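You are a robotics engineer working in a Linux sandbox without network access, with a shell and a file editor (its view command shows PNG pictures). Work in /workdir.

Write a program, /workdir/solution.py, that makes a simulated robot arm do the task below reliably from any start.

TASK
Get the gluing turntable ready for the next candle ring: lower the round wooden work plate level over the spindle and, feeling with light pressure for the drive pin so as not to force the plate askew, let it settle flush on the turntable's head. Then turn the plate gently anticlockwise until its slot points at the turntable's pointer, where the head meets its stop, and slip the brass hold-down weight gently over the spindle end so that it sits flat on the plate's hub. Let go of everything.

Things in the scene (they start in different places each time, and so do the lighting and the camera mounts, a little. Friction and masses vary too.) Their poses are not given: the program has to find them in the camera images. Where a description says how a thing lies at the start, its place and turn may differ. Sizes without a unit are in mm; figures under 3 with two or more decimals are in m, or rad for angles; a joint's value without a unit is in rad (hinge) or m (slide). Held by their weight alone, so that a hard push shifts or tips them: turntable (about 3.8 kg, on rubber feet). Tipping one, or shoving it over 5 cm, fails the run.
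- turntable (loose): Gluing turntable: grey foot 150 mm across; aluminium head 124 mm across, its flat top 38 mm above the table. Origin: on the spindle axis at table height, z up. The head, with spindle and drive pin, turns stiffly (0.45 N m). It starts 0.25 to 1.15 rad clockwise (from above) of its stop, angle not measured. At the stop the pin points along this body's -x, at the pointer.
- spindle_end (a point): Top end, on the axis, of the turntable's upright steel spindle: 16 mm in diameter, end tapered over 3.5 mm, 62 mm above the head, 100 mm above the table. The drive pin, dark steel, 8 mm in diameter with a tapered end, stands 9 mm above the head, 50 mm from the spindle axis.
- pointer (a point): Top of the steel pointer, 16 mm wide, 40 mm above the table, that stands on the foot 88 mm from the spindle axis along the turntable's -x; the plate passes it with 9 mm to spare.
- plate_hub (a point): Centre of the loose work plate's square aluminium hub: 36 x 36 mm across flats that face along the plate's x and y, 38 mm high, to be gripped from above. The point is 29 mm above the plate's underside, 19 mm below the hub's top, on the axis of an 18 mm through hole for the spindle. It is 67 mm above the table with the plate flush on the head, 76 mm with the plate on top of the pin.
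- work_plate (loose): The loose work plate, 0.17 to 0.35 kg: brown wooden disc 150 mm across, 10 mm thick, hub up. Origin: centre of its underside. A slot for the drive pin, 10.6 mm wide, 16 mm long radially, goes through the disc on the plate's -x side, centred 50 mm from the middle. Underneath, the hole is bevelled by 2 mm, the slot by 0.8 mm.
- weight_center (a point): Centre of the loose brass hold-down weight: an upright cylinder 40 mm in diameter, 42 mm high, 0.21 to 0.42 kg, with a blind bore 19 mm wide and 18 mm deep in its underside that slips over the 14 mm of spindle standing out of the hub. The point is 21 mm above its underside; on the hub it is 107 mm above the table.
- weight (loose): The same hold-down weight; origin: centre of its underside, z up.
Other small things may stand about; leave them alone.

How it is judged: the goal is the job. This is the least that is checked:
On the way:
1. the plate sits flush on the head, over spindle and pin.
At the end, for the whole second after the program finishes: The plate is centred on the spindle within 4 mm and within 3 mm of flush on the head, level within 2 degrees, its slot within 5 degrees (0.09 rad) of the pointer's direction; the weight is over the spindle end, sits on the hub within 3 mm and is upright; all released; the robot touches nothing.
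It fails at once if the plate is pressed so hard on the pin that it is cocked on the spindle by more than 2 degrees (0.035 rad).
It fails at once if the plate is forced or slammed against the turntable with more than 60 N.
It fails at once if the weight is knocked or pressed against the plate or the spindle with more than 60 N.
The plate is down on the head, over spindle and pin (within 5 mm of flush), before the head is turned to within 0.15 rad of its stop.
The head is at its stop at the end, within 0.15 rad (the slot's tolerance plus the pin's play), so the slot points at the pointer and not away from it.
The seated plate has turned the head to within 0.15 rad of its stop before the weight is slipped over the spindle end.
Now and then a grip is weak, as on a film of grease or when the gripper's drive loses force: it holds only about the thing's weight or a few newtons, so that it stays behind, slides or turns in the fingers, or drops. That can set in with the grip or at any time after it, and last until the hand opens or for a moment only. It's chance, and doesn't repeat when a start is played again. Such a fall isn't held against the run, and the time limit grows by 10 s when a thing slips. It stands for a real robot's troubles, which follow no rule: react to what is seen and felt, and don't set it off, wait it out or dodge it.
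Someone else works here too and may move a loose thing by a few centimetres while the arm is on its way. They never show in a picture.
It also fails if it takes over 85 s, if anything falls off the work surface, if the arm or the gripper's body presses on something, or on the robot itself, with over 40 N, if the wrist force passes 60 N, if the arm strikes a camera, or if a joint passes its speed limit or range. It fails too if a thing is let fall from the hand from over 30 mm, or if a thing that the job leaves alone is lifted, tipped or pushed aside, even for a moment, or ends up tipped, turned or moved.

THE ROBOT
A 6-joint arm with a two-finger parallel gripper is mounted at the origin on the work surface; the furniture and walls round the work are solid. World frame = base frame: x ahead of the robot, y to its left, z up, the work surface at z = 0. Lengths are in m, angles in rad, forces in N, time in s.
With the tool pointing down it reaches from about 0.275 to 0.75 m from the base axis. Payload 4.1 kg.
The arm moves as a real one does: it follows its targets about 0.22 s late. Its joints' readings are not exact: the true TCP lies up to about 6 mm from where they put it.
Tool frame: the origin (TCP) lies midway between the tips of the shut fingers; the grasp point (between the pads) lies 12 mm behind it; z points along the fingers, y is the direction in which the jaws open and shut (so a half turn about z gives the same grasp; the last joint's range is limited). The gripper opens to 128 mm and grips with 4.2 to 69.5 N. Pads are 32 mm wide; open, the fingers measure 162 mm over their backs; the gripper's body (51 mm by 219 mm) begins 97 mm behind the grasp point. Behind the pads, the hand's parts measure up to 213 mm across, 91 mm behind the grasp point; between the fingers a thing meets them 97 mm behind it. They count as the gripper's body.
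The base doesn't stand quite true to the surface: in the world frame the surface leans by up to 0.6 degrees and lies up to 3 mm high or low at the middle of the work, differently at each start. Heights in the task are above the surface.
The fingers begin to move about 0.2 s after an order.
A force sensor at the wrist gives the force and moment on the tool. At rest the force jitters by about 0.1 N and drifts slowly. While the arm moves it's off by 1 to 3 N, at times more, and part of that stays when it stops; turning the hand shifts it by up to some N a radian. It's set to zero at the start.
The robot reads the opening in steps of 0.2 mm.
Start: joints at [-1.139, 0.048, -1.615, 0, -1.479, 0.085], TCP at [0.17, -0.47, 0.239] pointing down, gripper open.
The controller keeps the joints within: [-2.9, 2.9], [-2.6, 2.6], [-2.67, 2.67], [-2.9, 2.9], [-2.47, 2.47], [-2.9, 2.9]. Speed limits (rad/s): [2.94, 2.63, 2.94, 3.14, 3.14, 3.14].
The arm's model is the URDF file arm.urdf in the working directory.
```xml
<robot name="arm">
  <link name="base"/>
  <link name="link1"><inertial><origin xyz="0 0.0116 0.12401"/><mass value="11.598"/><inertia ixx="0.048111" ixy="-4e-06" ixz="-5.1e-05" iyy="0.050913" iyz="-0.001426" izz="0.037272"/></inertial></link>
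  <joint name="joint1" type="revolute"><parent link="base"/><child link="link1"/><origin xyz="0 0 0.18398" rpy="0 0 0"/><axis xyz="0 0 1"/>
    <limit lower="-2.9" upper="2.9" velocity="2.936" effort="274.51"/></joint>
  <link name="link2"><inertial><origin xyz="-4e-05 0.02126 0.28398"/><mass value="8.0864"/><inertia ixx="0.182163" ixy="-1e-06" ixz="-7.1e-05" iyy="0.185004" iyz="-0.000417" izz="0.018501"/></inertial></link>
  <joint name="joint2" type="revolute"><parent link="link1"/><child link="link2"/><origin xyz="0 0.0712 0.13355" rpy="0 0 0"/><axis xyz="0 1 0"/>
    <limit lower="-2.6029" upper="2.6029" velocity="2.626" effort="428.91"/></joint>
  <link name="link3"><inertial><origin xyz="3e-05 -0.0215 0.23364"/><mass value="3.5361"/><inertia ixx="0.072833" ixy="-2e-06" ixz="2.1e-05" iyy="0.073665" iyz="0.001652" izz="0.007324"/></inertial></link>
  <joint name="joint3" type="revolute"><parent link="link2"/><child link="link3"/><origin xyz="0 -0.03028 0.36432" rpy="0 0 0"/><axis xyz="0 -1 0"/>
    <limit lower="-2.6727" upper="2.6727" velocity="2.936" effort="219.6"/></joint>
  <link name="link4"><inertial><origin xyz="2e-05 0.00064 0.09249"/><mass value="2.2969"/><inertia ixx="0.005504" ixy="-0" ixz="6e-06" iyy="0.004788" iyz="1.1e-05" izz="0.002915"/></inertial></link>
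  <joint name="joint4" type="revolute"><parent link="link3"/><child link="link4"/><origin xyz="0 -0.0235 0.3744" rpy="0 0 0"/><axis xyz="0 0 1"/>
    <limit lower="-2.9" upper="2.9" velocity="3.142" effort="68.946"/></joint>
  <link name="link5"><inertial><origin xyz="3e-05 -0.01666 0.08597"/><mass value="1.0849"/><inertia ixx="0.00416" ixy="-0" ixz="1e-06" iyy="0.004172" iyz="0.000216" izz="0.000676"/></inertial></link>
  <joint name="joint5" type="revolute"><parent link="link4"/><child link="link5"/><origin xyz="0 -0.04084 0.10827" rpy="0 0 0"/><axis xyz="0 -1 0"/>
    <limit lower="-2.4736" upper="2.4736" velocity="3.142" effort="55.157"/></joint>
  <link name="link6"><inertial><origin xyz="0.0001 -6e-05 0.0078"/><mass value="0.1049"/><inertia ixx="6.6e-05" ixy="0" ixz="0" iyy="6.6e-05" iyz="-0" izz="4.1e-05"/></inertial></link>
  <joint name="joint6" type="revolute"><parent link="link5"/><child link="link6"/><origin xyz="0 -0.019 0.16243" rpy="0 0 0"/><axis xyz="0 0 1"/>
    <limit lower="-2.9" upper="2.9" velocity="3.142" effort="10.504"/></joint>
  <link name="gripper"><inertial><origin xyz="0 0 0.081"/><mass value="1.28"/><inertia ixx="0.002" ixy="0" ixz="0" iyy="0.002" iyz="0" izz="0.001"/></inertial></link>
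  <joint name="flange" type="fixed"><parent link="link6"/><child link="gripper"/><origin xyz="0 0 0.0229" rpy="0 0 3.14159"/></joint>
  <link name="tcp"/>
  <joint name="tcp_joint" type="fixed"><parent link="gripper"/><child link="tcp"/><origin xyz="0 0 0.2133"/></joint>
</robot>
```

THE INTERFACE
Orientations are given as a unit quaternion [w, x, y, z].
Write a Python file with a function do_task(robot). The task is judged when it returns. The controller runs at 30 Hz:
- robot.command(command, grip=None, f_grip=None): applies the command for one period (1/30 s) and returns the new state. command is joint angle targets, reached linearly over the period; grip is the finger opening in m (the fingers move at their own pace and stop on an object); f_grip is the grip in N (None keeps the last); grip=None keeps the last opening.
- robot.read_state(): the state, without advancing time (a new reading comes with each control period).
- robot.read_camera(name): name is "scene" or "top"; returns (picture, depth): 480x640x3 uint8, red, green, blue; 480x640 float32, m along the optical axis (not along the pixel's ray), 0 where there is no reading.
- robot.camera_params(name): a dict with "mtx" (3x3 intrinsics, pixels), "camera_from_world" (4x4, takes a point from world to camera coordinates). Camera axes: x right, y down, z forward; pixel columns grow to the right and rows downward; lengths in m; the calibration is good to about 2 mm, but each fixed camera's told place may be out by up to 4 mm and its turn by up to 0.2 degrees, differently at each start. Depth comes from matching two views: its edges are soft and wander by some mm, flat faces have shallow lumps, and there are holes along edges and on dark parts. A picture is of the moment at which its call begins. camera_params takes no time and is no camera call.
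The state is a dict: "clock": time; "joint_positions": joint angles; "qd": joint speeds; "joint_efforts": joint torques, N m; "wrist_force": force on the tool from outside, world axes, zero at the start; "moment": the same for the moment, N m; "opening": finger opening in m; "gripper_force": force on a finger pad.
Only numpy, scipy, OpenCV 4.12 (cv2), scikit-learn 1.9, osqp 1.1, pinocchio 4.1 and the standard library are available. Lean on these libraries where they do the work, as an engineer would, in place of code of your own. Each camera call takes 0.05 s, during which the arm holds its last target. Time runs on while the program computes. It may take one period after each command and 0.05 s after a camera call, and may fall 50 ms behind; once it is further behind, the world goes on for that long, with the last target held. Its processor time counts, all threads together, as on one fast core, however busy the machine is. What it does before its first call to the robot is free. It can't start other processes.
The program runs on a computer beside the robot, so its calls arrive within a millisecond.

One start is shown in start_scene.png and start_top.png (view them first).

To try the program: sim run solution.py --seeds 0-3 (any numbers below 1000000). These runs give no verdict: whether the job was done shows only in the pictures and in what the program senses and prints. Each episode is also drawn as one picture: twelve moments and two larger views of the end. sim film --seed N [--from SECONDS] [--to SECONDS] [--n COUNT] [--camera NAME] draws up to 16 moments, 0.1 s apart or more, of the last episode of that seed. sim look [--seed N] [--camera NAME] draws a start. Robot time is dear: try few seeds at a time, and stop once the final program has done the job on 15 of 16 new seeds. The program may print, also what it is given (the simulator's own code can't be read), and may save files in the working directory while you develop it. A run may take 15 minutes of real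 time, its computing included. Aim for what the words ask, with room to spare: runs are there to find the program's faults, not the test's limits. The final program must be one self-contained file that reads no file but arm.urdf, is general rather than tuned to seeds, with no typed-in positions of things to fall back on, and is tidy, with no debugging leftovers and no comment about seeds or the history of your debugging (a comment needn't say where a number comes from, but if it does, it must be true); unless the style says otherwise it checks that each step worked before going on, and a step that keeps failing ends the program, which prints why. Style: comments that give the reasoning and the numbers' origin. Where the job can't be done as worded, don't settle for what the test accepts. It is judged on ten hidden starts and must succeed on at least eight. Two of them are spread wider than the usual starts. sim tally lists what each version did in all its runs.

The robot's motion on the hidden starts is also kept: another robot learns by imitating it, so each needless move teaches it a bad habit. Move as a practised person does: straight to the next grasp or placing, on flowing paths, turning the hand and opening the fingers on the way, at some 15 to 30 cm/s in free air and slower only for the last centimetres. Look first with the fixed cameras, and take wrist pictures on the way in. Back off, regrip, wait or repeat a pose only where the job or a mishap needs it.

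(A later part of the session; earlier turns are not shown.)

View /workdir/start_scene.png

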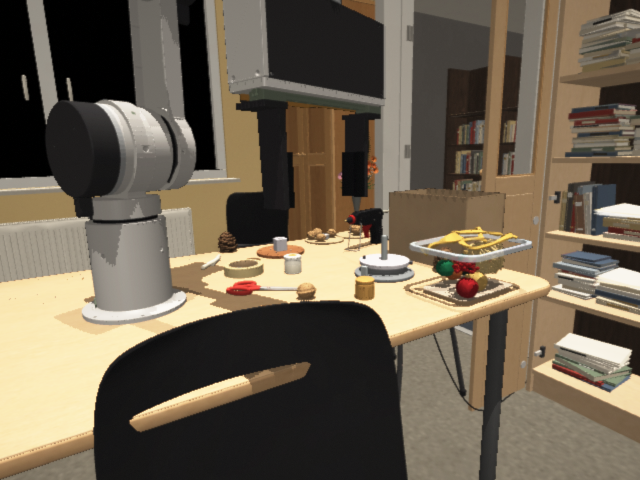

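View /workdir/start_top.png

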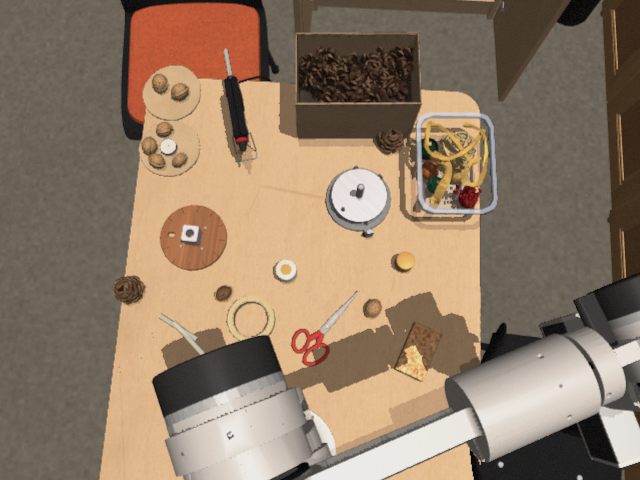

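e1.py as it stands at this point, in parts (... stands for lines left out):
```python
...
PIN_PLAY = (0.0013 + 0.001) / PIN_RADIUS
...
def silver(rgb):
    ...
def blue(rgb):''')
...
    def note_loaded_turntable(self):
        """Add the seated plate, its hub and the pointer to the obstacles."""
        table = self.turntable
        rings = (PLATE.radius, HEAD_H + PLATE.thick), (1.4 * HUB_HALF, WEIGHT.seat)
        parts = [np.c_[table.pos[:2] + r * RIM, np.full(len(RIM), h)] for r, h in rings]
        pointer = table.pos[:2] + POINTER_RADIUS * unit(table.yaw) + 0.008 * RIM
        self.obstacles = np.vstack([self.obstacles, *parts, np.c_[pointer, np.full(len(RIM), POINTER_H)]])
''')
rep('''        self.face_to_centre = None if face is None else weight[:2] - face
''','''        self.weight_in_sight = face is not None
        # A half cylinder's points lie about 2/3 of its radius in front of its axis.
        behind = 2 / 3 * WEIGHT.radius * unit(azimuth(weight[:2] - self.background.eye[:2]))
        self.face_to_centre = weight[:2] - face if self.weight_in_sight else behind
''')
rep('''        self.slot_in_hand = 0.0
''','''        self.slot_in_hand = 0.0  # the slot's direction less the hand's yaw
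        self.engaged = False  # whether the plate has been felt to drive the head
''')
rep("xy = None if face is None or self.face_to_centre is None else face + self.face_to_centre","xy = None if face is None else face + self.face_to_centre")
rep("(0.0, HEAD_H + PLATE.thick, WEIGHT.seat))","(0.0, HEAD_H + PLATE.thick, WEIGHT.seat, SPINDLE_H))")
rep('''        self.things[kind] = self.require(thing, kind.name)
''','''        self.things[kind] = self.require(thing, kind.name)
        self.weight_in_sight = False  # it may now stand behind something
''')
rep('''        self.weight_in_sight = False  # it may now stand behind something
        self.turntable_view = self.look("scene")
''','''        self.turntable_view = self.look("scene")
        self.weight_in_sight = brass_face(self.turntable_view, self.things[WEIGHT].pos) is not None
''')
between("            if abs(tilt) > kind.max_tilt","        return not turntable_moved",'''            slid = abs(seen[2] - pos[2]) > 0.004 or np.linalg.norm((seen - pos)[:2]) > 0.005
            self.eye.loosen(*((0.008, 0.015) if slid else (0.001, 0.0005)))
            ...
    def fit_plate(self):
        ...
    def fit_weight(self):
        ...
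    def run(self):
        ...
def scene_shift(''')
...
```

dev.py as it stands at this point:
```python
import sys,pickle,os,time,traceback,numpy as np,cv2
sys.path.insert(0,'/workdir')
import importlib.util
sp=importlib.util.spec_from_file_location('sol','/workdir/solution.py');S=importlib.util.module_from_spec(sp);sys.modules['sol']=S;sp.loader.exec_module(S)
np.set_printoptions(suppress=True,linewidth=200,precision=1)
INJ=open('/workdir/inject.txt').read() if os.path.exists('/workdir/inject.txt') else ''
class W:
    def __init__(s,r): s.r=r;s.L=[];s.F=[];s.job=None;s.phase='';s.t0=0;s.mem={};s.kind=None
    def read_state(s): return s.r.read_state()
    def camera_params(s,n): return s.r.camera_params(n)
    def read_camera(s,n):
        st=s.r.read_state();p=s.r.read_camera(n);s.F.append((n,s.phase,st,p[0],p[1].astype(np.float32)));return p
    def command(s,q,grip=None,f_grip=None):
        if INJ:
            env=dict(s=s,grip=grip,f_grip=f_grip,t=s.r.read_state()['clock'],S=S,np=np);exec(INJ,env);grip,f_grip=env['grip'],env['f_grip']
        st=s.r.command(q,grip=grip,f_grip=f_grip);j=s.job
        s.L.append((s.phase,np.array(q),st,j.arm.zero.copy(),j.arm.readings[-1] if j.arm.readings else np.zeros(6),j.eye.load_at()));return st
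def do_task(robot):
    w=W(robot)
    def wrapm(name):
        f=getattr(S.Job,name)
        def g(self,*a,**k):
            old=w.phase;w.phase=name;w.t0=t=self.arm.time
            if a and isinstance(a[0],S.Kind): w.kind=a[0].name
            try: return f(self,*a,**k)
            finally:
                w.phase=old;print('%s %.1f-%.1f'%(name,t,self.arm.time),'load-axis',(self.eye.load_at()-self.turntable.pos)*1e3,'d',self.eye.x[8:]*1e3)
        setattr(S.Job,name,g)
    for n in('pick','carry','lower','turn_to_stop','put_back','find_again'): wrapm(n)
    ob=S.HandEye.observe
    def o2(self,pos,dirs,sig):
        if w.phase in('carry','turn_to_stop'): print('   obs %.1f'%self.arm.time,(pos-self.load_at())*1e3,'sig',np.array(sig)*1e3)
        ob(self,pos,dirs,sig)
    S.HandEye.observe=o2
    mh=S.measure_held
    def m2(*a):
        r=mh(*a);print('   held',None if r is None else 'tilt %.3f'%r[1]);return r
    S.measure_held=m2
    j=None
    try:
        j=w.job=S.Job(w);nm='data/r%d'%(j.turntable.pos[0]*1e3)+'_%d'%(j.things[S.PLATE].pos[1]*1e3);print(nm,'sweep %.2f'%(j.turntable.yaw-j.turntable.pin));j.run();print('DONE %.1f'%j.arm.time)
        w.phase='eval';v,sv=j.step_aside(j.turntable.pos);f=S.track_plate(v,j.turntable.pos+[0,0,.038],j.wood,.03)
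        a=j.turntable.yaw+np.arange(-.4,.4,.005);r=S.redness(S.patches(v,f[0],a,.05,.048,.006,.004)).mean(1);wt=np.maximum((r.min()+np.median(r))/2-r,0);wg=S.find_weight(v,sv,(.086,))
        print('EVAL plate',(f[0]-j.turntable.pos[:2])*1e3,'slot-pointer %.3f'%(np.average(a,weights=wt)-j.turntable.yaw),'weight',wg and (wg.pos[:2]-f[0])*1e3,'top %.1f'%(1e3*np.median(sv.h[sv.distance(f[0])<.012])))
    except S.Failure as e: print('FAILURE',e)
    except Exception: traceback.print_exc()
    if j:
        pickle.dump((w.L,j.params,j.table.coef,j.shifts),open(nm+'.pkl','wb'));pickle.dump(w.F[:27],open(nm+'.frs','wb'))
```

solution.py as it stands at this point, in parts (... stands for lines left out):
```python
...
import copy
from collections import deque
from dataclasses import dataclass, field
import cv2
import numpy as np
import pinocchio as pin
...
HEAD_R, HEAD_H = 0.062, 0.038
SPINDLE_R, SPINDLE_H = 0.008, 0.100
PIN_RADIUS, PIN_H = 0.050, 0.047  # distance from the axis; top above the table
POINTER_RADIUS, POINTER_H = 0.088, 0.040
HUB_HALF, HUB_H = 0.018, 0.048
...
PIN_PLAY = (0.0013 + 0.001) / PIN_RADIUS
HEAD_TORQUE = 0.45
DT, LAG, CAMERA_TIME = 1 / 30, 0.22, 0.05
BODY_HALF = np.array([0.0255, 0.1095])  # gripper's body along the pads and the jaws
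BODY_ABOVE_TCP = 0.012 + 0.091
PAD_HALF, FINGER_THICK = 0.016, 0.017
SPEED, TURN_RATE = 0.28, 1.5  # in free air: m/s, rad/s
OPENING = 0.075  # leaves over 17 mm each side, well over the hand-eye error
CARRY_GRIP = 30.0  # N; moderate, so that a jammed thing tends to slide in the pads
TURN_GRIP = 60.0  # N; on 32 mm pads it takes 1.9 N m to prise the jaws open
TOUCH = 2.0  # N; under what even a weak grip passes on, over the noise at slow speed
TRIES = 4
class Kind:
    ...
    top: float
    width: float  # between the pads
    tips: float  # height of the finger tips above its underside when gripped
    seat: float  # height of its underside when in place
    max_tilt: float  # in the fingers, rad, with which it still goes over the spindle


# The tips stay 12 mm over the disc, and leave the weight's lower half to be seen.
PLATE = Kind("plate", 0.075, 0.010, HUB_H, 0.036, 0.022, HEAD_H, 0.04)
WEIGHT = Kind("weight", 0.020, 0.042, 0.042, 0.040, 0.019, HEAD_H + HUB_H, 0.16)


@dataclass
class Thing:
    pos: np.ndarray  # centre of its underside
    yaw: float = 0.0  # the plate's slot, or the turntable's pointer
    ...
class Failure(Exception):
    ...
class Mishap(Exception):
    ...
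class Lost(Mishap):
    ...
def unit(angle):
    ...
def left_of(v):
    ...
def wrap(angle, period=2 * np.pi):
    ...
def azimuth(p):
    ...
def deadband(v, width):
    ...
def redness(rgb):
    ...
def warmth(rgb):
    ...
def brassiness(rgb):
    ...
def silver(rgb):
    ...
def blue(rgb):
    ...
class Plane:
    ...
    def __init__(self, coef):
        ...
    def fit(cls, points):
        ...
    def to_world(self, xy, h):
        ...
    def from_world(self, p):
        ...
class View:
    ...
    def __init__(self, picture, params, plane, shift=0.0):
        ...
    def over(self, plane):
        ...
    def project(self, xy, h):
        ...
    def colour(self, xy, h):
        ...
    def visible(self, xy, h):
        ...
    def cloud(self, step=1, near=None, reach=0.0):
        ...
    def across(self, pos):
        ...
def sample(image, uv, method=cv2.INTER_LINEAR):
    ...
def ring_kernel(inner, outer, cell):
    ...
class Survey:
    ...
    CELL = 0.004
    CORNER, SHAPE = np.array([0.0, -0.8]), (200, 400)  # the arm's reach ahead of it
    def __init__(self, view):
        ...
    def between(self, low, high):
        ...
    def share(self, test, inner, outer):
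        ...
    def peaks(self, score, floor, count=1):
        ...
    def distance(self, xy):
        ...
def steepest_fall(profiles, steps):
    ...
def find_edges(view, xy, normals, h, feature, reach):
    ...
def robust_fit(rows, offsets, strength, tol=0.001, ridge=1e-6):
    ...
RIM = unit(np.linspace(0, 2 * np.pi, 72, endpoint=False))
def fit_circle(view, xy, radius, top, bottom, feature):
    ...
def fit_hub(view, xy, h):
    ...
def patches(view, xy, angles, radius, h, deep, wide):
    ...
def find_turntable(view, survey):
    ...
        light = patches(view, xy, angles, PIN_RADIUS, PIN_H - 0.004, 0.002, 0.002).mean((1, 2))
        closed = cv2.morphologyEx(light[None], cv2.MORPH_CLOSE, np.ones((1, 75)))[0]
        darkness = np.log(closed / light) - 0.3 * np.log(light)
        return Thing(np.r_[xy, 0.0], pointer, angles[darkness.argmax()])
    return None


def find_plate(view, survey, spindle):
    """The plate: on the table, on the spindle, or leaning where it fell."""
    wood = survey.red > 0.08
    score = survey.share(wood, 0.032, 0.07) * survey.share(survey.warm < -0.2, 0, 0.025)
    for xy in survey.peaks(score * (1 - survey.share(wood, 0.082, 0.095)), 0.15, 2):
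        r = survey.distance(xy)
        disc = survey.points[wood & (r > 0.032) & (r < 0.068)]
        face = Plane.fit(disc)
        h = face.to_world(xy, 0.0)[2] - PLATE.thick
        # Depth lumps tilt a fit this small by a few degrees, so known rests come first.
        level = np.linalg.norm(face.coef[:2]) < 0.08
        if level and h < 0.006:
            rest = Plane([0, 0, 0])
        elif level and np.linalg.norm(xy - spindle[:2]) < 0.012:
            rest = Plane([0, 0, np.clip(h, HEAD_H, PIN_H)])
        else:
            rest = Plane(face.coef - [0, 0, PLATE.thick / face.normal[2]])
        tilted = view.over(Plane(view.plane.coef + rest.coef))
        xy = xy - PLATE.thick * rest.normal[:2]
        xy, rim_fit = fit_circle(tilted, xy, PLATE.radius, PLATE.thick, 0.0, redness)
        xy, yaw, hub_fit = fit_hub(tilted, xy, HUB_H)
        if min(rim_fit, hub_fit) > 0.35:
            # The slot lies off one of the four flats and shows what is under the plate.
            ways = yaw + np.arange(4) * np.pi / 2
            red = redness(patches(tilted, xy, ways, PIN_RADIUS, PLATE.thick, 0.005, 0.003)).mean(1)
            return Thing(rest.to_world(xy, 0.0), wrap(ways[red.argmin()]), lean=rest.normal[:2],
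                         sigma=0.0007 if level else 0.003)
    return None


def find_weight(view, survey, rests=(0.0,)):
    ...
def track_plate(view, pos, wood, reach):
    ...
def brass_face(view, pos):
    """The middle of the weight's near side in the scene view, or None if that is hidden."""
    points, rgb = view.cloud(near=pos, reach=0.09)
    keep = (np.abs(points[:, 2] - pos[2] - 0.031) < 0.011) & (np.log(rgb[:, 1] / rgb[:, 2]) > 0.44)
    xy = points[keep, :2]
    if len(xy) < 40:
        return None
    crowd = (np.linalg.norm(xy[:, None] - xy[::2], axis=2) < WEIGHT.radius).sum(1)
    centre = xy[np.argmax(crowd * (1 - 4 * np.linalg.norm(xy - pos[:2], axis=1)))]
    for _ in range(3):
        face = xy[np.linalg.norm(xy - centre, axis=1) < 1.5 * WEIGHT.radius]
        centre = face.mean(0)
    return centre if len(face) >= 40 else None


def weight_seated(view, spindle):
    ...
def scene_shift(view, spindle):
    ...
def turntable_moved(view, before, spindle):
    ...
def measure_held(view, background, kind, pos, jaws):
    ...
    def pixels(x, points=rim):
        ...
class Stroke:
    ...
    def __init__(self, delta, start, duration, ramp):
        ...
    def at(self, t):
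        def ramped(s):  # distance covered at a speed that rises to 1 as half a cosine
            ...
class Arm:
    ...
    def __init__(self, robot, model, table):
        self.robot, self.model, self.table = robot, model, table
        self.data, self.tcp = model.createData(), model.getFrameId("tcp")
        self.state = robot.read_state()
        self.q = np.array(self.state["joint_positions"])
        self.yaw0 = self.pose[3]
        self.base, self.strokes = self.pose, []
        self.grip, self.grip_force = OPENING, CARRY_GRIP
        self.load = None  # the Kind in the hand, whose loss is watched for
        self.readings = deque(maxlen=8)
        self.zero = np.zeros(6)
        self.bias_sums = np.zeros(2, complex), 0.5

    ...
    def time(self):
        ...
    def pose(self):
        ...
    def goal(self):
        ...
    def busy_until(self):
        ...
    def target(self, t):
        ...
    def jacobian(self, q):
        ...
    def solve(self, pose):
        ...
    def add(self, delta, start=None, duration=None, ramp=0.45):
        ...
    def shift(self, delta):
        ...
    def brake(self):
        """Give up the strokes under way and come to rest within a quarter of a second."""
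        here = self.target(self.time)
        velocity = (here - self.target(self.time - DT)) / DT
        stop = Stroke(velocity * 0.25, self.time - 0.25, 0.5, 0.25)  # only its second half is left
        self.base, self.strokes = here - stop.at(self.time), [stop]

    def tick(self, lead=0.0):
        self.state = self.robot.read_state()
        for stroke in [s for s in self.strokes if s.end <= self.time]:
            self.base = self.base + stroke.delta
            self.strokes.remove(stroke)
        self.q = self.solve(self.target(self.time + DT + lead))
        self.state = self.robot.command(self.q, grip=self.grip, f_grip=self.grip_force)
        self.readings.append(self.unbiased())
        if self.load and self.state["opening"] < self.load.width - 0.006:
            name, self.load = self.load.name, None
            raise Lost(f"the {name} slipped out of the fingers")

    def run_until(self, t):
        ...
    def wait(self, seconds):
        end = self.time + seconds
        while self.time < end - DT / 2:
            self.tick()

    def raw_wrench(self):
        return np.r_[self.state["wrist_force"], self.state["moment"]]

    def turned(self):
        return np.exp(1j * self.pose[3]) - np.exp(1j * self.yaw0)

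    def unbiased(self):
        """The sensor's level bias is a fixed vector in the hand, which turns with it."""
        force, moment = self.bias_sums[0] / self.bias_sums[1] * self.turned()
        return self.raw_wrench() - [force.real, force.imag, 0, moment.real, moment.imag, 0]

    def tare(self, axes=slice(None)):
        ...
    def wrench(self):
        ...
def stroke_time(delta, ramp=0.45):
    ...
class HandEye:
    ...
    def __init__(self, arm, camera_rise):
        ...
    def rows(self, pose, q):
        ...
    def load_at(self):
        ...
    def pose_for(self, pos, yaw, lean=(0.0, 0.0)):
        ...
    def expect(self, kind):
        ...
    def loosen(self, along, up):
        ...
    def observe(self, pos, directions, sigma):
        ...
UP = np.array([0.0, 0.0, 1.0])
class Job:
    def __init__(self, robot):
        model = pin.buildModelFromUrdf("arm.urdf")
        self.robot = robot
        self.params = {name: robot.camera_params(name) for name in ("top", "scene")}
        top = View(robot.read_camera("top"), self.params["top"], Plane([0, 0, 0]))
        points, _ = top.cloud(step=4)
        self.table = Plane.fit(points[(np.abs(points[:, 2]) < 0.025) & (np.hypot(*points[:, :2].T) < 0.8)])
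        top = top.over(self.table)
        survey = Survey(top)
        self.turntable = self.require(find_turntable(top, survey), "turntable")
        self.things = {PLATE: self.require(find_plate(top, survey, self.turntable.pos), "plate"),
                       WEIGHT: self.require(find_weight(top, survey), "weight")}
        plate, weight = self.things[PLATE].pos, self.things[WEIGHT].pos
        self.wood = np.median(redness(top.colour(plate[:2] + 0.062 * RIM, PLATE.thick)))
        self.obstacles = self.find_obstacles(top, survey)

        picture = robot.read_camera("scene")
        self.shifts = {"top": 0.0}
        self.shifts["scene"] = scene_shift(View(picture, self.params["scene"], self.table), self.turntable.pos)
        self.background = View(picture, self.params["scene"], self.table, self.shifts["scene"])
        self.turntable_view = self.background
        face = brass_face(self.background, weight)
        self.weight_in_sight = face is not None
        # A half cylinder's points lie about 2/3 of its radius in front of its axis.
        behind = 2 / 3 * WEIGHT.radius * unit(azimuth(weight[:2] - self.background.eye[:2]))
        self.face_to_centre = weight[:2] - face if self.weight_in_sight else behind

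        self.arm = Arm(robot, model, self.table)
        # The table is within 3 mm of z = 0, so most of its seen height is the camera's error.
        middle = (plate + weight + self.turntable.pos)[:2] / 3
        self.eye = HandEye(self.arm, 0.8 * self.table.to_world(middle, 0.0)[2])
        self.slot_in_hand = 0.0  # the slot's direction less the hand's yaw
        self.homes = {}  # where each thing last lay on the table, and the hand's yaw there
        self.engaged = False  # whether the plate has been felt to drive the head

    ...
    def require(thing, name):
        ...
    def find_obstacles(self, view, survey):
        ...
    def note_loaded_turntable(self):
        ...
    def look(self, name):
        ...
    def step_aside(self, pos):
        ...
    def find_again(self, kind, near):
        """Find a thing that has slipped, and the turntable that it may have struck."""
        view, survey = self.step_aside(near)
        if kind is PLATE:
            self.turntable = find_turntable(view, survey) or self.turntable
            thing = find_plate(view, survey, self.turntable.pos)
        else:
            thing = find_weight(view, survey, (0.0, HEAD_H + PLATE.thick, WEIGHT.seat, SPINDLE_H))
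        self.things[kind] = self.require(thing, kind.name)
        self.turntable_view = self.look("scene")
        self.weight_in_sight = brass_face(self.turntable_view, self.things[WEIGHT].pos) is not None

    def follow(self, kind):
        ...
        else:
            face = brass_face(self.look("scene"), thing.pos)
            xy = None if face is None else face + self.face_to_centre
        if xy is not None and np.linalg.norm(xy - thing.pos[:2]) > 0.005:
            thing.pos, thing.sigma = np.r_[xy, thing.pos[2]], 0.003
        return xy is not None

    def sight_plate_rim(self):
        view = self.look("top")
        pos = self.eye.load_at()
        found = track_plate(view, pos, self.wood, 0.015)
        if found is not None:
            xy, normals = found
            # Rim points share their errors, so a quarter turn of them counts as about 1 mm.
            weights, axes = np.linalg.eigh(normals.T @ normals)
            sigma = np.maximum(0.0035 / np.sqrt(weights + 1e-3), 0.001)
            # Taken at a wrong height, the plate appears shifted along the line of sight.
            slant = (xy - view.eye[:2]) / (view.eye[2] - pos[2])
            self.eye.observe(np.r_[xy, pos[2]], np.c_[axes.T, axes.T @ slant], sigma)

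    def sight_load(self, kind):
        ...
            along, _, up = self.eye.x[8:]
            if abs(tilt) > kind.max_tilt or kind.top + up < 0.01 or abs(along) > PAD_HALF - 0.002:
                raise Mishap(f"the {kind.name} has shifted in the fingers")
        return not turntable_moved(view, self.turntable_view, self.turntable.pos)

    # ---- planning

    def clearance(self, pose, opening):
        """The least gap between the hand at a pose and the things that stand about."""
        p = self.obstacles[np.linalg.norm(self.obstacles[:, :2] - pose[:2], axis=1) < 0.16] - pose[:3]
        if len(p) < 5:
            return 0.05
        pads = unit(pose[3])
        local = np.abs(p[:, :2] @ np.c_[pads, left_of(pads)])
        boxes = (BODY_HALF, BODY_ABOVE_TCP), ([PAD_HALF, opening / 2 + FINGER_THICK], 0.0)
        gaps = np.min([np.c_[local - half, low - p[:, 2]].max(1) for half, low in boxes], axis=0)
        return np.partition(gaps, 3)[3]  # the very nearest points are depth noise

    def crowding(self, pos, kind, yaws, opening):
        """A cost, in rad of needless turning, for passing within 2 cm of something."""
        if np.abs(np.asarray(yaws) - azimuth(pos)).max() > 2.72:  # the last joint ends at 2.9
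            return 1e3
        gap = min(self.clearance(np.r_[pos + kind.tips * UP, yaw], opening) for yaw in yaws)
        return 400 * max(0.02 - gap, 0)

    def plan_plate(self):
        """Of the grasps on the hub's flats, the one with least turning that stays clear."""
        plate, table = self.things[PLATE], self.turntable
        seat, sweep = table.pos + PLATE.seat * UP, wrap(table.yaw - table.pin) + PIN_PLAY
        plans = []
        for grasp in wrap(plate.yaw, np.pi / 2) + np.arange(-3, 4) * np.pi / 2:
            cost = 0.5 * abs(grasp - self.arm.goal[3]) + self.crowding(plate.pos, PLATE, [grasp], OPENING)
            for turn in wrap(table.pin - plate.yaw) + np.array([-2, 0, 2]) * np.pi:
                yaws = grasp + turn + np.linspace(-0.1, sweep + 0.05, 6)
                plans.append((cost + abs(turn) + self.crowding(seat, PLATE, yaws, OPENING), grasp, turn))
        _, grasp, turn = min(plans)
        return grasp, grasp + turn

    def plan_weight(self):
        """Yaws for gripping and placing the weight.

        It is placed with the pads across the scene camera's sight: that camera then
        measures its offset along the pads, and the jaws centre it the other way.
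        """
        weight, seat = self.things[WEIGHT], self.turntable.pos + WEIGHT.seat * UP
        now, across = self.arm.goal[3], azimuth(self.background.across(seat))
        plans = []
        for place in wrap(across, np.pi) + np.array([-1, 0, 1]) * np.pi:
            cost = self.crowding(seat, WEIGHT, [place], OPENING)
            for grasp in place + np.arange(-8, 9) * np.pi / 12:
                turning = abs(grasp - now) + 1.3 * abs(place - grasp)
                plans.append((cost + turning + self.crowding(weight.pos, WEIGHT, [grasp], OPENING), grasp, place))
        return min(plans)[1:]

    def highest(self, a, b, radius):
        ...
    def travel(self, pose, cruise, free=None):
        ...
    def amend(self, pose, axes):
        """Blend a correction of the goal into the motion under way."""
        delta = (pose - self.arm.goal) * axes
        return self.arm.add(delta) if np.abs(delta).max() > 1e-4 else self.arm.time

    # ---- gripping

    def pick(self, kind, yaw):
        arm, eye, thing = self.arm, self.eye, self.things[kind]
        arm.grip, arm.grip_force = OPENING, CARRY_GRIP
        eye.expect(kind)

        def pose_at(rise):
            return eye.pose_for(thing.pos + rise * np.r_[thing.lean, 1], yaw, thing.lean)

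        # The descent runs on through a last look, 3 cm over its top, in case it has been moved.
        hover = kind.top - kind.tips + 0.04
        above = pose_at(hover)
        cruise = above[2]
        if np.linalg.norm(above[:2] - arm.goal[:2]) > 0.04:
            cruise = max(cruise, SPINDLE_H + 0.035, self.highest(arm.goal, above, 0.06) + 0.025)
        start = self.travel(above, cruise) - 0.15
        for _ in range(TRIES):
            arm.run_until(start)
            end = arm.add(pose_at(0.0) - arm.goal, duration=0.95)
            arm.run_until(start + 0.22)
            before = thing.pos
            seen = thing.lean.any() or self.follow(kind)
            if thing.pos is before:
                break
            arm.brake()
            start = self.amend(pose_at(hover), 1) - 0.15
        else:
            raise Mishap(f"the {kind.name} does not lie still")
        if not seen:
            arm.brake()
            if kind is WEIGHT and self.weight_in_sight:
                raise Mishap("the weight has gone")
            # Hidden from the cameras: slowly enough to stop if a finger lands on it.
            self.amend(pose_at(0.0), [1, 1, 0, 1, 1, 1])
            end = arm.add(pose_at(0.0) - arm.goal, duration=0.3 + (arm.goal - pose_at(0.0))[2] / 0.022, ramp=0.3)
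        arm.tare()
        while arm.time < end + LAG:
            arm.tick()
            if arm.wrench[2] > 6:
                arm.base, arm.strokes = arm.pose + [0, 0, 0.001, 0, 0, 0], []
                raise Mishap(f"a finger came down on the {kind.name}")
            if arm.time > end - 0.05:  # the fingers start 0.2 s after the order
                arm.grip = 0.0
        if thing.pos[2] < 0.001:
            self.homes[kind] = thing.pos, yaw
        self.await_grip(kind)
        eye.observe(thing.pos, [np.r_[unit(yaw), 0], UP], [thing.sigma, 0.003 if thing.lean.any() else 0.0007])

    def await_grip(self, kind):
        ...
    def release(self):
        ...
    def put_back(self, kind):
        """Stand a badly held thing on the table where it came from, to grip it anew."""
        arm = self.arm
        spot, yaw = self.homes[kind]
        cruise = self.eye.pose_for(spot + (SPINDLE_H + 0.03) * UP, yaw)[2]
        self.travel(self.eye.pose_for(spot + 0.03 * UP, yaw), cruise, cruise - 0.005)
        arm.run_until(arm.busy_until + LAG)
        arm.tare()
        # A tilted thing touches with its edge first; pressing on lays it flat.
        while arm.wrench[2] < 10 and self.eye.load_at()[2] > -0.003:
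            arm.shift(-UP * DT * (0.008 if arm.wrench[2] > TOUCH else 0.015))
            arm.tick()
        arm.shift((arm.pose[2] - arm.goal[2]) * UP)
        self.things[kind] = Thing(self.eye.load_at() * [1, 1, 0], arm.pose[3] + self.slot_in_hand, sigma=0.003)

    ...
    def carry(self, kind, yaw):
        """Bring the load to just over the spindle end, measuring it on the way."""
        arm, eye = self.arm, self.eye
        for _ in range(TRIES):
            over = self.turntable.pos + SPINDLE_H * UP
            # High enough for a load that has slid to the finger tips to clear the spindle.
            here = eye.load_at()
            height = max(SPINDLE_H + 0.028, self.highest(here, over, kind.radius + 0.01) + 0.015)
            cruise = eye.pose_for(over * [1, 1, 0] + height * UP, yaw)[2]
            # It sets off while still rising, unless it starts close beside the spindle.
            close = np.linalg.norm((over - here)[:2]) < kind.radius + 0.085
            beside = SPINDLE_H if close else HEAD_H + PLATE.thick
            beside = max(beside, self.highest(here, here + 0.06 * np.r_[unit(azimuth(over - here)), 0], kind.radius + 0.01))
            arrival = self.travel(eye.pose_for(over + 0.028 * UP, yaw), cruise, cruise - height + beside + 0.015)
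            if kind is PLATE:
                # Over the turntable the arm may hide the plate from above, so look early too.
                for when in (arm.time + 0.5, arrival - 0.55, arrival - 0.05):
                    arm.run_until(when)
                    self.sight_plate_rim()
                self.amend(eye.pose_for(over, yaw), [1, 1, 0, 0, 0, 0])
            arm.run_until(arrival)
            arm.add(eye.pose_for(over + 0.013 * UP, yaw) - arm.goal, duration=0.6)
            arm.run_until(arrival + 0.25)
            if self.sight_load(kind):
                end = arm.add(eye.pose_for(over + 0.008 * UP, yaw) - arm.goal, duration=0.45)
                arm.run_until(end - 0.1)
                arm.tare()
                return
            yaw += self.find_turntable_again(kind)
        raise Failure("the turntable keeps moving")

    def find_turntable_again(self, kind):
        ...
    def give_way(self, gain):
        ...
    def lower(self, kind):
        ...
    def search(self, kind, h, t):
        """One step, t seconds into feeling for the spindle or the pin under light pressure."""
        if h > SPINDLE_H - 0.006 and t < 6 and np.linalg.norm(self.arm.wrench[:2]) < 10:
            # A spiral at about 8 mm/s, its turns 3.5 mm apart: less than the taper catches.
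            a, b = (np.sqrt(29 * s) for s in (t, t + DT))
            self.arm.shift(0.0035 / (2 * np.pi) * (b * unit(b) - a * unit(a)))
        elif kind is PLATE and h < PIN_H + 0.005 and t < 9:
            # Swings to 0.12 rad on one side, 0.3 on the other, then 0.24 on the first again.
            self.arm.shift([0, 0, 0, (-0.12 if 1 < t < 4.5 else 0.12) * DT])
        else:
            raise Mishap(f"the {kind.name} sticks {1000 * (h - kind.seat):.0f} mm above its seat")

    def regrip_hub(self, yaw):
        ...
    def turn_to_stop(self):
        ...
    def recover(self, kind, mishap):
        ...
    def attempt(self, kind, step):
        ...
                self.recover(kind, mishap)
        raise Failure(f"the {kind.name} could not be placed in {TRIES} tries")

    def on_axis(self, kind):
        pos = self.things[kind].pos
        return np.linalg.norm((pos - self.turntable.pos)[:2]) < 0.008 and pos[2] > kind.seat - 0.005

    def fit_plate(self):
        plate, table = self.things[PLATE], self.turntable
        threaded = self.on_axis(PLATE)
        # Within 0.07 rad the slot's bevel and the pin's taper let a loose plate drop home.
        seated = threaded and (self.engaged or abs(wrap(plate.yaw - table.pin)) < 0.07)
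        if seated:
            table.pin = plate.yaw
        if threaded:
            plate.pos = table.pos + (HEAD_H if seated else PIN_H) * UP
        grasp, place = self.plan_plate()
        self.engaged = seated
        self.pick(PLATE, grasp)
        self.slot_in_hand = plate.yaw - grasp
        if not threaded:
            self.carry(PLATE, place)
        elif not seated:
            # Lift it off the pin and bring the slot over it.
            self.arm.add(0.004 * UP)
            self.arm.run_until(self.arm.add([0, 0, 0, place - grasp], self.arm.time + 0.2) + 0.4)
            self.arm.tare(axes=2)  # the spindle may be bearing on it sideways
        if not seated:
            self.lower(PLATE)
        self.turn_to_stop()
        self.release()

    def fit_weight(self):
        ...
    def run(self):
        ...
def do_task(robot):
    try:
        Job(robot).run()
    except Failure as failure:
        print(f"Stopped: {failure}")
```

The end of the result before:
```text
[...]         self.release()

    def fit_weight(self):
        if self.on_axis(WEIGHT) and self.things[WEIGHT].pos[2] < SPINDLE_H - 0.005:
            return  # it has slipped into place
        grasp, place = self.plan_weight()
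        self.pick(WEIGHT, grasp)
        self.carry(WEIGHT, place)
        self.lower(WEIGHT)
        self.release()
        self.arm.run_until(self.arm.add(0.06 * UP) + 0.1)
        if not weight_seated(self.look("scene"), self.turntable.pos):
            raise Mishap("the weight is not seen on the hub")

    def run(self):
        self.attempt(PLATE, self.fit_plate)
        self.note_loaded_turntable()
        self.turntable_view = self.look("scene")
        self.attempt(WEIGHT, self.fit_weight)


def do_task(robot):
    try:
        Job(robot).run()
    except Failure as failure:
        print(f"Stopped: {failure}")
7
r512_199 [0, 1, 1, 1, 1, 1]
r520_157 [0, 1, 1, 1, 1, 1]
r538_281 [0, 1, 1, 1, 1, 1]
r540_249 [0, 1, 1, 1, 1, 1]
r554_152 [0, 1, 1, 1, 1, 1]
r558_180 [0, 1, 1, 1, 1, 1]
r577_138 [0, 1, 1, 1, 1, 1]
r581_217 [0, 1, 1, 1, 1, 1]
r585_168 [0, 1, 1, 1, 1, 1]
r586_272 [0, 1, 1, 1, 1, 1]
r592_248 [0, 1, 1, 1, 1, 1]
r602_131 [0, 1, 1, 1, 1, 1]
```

```bash
cd /workdir; rm inject.txt; cat > e7.py <<'E'
exec(open('ed.py').read())
rep('''def find_plate(view, survey, spindle):
    """The plate: on the table, on the spindle, or leaning where it fell."""''','''def find_plate(view, survey, spindle, fallen=False):
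    """The plate: flat on the table or, once it has fallen, on the spindle or leaning."""''')
rep('''        level = np.linalg.norm(face.coef[:2]) < 0.08
        if level and h < 0.006:''','''        level = not fallen or np.linalg.norm(face.coef[:2]) < 0.1
        if not fallen or (level and h < 0.01):''')
rep("thing = find_plate(view, survey, self.turntable.pos)","thing = find_plate(view, survey, self.turntable.pos, fallen=True)")
rep("(np.log(rgb[:, 1] / rgb[:, 2]) > 0.44)","(brassiness(rgb) > 0.32)")
rep('''    keep = (np.abs(points[:, 2] - pos[2] - 0.031)''','''    # Its upper half, which is above the walnuts and the least likely to be hidden.
    keep = (np.abs(points[:, 2] - pos[2] - 0.031)''')
rep('''        self.weight_in_sight = brass_face(self.turntable_view, self.things[WEIGHT].pos) is not None
''','')
rep('''                raise Mishap("the weight has gone")''','''                self.weight_in_sight = False
                raise Mishap("the weight has gone from the scene camera's sight")''')
rep('def clearance(self, pose, opening)','def clearance(self, pose)')
rep('[PAD_HALF, opening / 2','[PAD_HALF, OPENING / 2')
rep('kind, yaws, opening)','kind, yaws)')
rep('yaw], opening) for','yaw]) for')
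s=s.replace(', OPENING)',')') if False else s
for a in('[grasp], OPENING)','yaws, OPENING)','[place], OPENING)'): s=s.replace(a,a.replace(', OPENING',''))
rep('''        self.shifts = {"top": 0.0}
        self.shifts["scene"] = scene_shift(View(picture, self.params["scene"], self.table), self.turntable.pos)
''','''        as_told = View(picture, self.params["scene"], self.table)
        self.shifts = {"top": 0.0, "scene": scene_shift(as_told, self.turntable.pos)}
''')
rep('''            beside = max(beside, self.highest(here, here + 0.06 * np.r_[unit(azimuth(over - here)), 0], kind.radius + 0.01))
            arrival = self.travel(eye.pose_for(over + 0.028 * UP, yaw), cruise, cruise - height + beside + 0.015)
''','''            ahead = here[:2] + 0.06 * unit(azimuth(over - here))
            beside = max(beside, self.highest(here, ahead, kind.radius + 0.01))
            free = cruise - height + beside + 0.015
            arrival = self.travel(eye.pose_for(over + 0.028 * UP, yaw), cruise, free)
''')
rep('''            arm.run_until(arrival)
            arm.add(eye''','''            # The side view is taken on the way down, while there is still time to steer.
            arm.run_until(arrival)
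            arm.add(eye''')
rep('''            end = arm.add(pose_at(0.0) - arm.goal, duration=0.3 + (arm.goal - pose_at(0.0))[2] / 0.022, ramp=0.3)
''','''            rest = pose_at(0.0) - arm.goal
            end = arm.add(rest, duration=0.3 + abs(rest[2]) / 0.022, ramp=0.3)
''')
rep('''        eye.observe(thing.pos, [np.r_[unit(yaw), 0], UP], [thing.sigma, 0.003 if thing.lean.any() else 0.0007])
''','''        # The jaws have pushed it their way, but along the pads and in height it is where it lay.
        rise_sigma = 0.003 if thing.lean.any() else 0.0007
        eye.observe(thing.pos, [np.r_[unit(yaw), 0], UP], [thing.sigma, rise_sigma])
''')
rep('''        self.things[kind] = Thing(self.eye.load_at() * [1, 1, 0], arm.pose[3] + self.slot_in_hand, sigma=0.003)
''','''        slot = arm.pose[3] + self.slot_in_hand
        self.things[kind] = Thing(self.eye.load_at() * [1, 1, 0], slot, sigma=0.003)
''')
rep('''                arm.base, arm.strokes = arm.pose + [0, 0, 0.001, 0, 0, 0], []
''','''                arm.halt()
''')
rep('''    def tick(self, lead=0.0):
''','''    def halt(self):
        """After a knock: drop all strokes and hold just above where the hand now is."""
        self.base, self.strokes = self.pose + [0, 0, 0.001, 0, 0, 0], []

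    def tick(self, lead=0.0):
        """Run one control period."""
''')
rep('''        self.bias_sums = np.zeros(2, complex), 0.5
''','''        # Least-squares sums for the level force and moment bias; 0.5 damps the first guesses.
        self.bias_sums = np.zeros(2, complex), 0.5
''')
rep('''    def turned(self):
''','''    def turned(self):
        """How a unit vector fixed in the hand has changed since the sensor was zeroed."""
''')
rep('''    def sight_plate_rim(self):
''','''    def sight_plate_rim(self):
        """Measure the carried plate from above."""
''')
rep('''    def pick(self, kind, yaw):
''','''    def pick(self, kind, yaw):
        """Go to a thing in one arc and grip it at this yaw."""
''')
rep('''    def fit_plate(self):
''','''    def fit_plate(self):
        """Seat the plate and turn it to the stop, from wherever it now lies."""
''')
rep('''        Job(robot).run()
''','''        Job(robot).run()
        print("Done: the plate is flush and at its stop, and the weight is on the hub.")
''')
rep('''# The tips stay 12 mm over the disc, and leave the weight's lower half to be seen.
''','''# The tips stay 12 mm over the disc, and leave the weight's lower half to be seen.
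# The tilts are about what the play allows: 2 mm in 48 for the plate, 3 in 18 for the weight.
''')
rep('''            self.arm.shift(0.0035 / (2''','''            self.arm.shift(0.0035 / (2''')
open('solution.py','w').write(s)
d=open('dev.py').read()
d=d.replace("    mh=S.measure_held\n","""    pp=S.Job.plan_plate;pw=S.Job.plan_weight
    def pp2(self):
        g,p=pp(self);t=self.turntable;print('gaps plate %.0f seat %.0f'%(1e3*self.clearance(np.r_[self.things[S.PLATE].pos+[0,0,.022],g]),1e3*min(self.clearance(np.r_[t.pos+[0,0,.06],y]) for y in p+np.linspace(0,t.yaw-t.pin+.05,8))));return g,p
    def pw2(self):
        g,p=pw(self);print('gap weight %.0f'%(1e3*self.clearance(np.r_[self.things[S.WEIGHT].pos+[0,0,.019],g])));return g,p
    S.Job.plan_plate=pp2;S.Job.plan_weight=pw2
    mh=S.measure_held
""")
open('dev.py','w').write(d)
E
python e7.py; awk 'length>110' solution.py; python t4.py | sed 's/np.float64//g;s/array//g' | head -32 | awk 'NR%2' | cut -c18-;  sim run dev.py --seeds 100-107 | grep -v -e drawn -e ' obs ' -e '^    pick' -e '^    carry' -e printed
```

```text
[485.9  248.55   0.  ] 2.846 [592.84  -7.5 ] 2.777 2.185 [ 522.41 -197.56] [ 4.14 -3.23  1.32] [12.1  14.83] 0.39 [-0.3  -0.96 -0.66 -0.66]
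[455.34 168.62   0.  ] -2.472 [585.6  -38.98] 3.532 2.672 [ 381.76 -232.64] [-4.31  3.42 -2.74] [ 8.89 10.88] 0.45 [ 0.67 -0.47 -0.68 -0.68]
[490.13 272.38   0.  ] 2.227 [ 586.03 -105.13] 3.205 2.149 [ 380.57 -207.05] [ 2.82 -2.47 -0.61] [5.54 8.75] 0.38 [-0.91 -0.99 -0.71 -0.71]
[526.15 138.52   0.  ] -1.183 [577.54 -86.23] 2.706 2.298 [ 382.74 -225.75] [ 0.77 -0.64 -3.67] [11.69 15.38] 0.4 [ 0.39 -2.41 -0.69 -0.69]
[520.43 157.96   0.  ] 1.201 [ 520.73 -119.62] 2.943 1.847 [ 451.44 -309.42] [-1.16  0.95  0.95] [8.92 9.57] 0.42 [-1.94 -1.29 -0.42 -0.69]
[501.82 152.01   0.  ] 1.246 [554.46 -39.24] 3.034 2.762 [ 388.57 -235.27] [ 1.79 -1.36 -2.78] [5.93 9.93] 0.35 [-1.9  -0.38 -0.65 -0.65]
[511.69 180.15   0.  ] -3.051 [ 558.65 -117.75] 2.763 2.171 [ 465.5  -337.97] [ 0.19 -0.16 -7.  ] [ 9.82 11.06] 0.4 [ 0.09 -0.97 -0.18 -0.71]
[492.74 131.66   0.  ] 0.374 [602.25 -97.66] 2.896 2.024 [ 328.7  -333.75] [ 1.67 -1.51 -7.12] [ 8.24 10.49] 0.41 [-1.2   0.45 -0.73 -0.73]
[514.76 199.22   0.  ] -0.454 [ 512.86 -133.04] 2.824 2.124 [ 441.04 -273.93] [-1.92  1.6   0.14] [6.18 5.92] 0.4 [-2.02  0.55 -0.7  -0.7 ]
[472.26 249.05   0.  ] -2.742 [540.33  43.13] 3.395 3.039 [ 382.48 -307.27] [-0.82  0.58 -2.1 ] [ 7.48 10.99] 0.44 [-1.17 -1.67 -0.62 -0.62]
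[423.79 281.8    0.  ] -3.119 [ 538.86 -143.57] 3.382 2.878 [ 463.86 -361.12] [ 3.18 -2.82  1.24] [15.74 15.67] 0.4 [ 0.02 -0.26 -0.46 -0.72]
[453.98 217.12   0.  ] 2.172 [581.33 -80.01] 2.72 1.728 [ 485.24 -183.61] [-0.56  0.49 -2.6 ] [7.5  6.67] 0.4 [-0.97 -1.41 -0.72 -0.72]
[529.2  140.43   0.  ] -0.099 [504.61 -63.55] 2.851 2.011 [ 538.46 -191.  ] [-1.42  1.02  3.44] [6.71 9.8 ] 0.4 [-1.67  0.44 -0.89 -0.63]
[430.99 250.18   0.  ] -1.095 [571.94 -21.56] 2.933 1.849 [ 464.22 -351.37] [ 1.38 -1.07  3.27] [10.79 11.02] 0.37 [ 2.05 -1.29 -0.13 -0.66]
[501.85 143.35   0.  ] 0.691 [578.38 -32.35] 3.46 2.888 [ 516.24 -174.52] [-0.2   0.16 -3.8 ] [ 9.23 10.5 ] 0.4 [-0.88  1.32 -0.67 -0.67]
[451.23 189.64   0.  ] -1.442 [516.7  -33.49] 2.737 2.109 [ 380.4  -306.35] [-3.61  2.69 -1.63] [ 9.36 14.03] 0.37 [ 0.13 -2.6  -0.64 -0.64]
seed 100: ran (28.09 s, 0.19 s of it while the program computed)
  peaks (forces smoothed over 0.04 s; joint_speed as a share of its limit): {'wrist_N': 14.46, 'joint_speed': 0.64}
    data/r531_224 sweep 0.27
    gaps plate 34 seat 50
       held tilt -0.006
    lower 7.0-12.9 load-axis [-0.7  1.9 38.3] d [ -2.6   0.  -21.6]
    turn_to_stop 12.9-14.8 load-axis [-0.1  0.7 38. ] d [  0.4  -0.  -22.9]
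    gap weight 26
       held tilt 0.050
    lower 21.2-23.7 load-axis [ 0.8  0.9 86.4] d [  1.6  -0.  -20.3]
    DONE 24.7
    EVAL plate [0.3 0.7] slot-pointer 0.008 weight [-0.5 -1.9] top 126.1
seed 101: ran (30.92 s, 0.19 s of it while the program computed)
  peaks (forces smoothed over 0.04 s; joint_speed as a share of its limit): {'wrist_N': 14.47, 'joint_speed': 0.29}
    data/r537_295 sweep 0.88
    gaps plate 6 seat 60
    5.3 s: the plate slipped out of the fingers; trying again
    gaps plate 6 seat 60
       held tilt -0.001
    lower 10.5-15.2 load-axis [-0.3  0.3 41.2] d [ -3.7  -0.  -23.6]
    turn_to_stop 15.2-18.2 load-axis [-0.3 -0.1 38.2] d [ -5.4  -0.1 -27.8]
    gap weight 62
       held tilt 0.026
    lower 24.3-26.5 load-axis [-0.4  0.3 86.3] d [ -6.   -0.  -19.2]
    DONE 27.5
    EVAL plate [0.3 0.9] slot-pointer 0.003 weight [ 2.4 -1.7] top 126.6
seed 102: ran (29.27 s, 0.16 s of it while the program computed)
  peaks (forces smoothed over 0.04 s; joint_speed as a share of its limit): {'wrist_N': 11.81, 'joint_speed': 0.62}; upsets: ['work_plate was moved 26 mm at 3.0 s']
    data/r555_318 sweep 0.51
    gaps plate 7 seat 48
       held tilt -0.005
    lower 8.5-13.5 load-axis [ 0.3  0.1 39.2] d [  3.1  -0.1 -24.8]
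    turn_to_stop 13.5-15.9 load-axis [ 0.  -0.7 38.4] d [  2.9  -0.1 -26.1]
    gap weight 28
       held tilt -0.108
    lower 22.4-24.8 load-axis [ 0.2 -0.1 85.3] d [ -2.2  -0.  -20.6]
    DONE 25.8
    EVAL plate [0.1 0.1] slot-pointer 0.007 weight [ 1.2 -0.2] top 127.6
seed 103: ran (27.53 s, 0.18 s of it while the program computed)
  peaks (forces smoothed over 0.04 s; joint_speed as a share of its limit): {'wrist_N': 14.81, 'joint_speed': 0.28}; upsets: ['work_plate was moved 18 mm at 2.5 s']
    data/r580_206 sweep 0.37
    gaps plate 5 seat 49
       held tilt -0.007
    lower 7.2-12.4 load-axis [ 0.2 -0.  38.2] d [ -5.6   0.  -23.8]
    turn_to_stop 12.4-14.7 load-axis [-0.5  0.4 38.2] d [ -7.6   0.  -24.7]
    gap weight 75
       held tilt -0.022
    lower 20.7-23.1 load-axis [ 0.3 -0.  85.2] d [ -0.    0.  -19.8]
    DONE 24.1
    EVAL plate [-0.4  0.8] slot-pointer 0.010 weight [ 1.  -0.1] top 125.8
seed 104: ran (28.65 s, 0.18 s of it while the program computed)
  peaks (forces smoothed over 0.04 s; joint_speed as a share of its limit): {'wrist_N': 15.8, 'joint_speed': 0.52}
    data/r554_191 sweep 0.80
    gaps plate 5 seat 30
       held tilt 0.013
    lower 7.7-12.9 load-axis [ 0.1  0.1 38. ] d [  3.7   0.  -22.8]
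    turn_to_stop 12.9-15.8 load-axis [-0.3  0.5 38.3] d [  4.3   0.  -23.1]
    gap weight 43
       held tilt 0.000
    lower 21.9-24.2 load-axis [ 0.2 -0.  85.5] d [ -2.5  -0.  -20.8]
    DONE 25.2
    EVAL plate [-0.1  1.1] slot-pointer -0.005 weight [ 0.7 -1.6] top 125.8
seed 105: ran (28.77 s, 0.08 s of it while the program computed)
  peaks (forces smoothed over 0.04 s; joint_speed as a share of its limit): {'wrist_N': 11.3, 'joint_speed': 0.54}; upsets: ['work_plate was moved 29 mm at 3.0 s']
    data/r549_291 sweep 0.78
    gaps plate 6 seat 37
       held tilt 0.022
    lower 8.7-13.6 load-axis [ 0.4  0.  39.9] d [-10.   -0.  -24.5]
    turn_to_stop 13.6-16.6 load-axis [ 0.4  0.1 38.1] d [ -9.4  -0.1 -26.5]
    gap weight 50
       held tilt -0.028
    lower 22.1-24.4 load-axis [ 0.2  0.1 85.5] d [ -0.5  -0.  -19.9]
    DONE 25.4
    EVAL plate [-0.  1.] slot-pointer 0.014 weight [ 0.3 -1.3] top 125.6
seed 106: ran (28.72 s, 0.18 s of it while the program computed)
  peaks (forces smoothed over 0.04 s; joint_speed as a share of its limit): {'wrist_N': 15.21, 'joint_speed': 0.41}
    data/r591_195 sweep 0.26
    gaps plate 13 seat 61
       held tilt -0.006
    lower 7.7-12.8 load-axis [ 0.2  0.1 38.1] d [  1.5  -0.1 -23.6]
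    turn_to_stop 12.8-15.4 load-axis [-0.3  1.1 38.2] d [  1.5  -0.1 -24.1]
    gap weight 40
       held tilt 0.038
    lower 21.8-24.2 load-axis [ 0.2 -0.2 85. ] d [ -3.6  -0.  -21. ]
    DONE 25.2
    EVAL plate [0.3 1.1] slot-pointer 0.035 weight [ 1.9 -2.6] top 125.6
seed 107: ran (27.82 s, 0.09 s of it while the program computed)
  peaks (forces smoothed over 0.04 s; joint_speed as a share of its limit): {'wrist_N': 15.06, 'joint_speed': 0.69}
    data/r491_126 sweep 0.70
    gaps plate 13 seat 50
       held tilt 0.014
    lower 6.9-12.0 load-axis [ 0.1 -0.  38.7] d [ -4.3  -0.  -24.2]
    turn_to_stop 12.0-14.9 load-axis [ 0.4  0.8 38.3] d [ -5.1   0.1 -25. ]
    gap weight 42
       held tilt -0.003
    lower 21.3-23.6 load-axis [ 0.1  0.  85.9] d [ -2.   -0.  -20.8]
    DONE 24.6
    EVAL plate [0.5 0.9] slot-pointer 0.013 weight [ 0.2 -0.8] top 128.5
8 run
```

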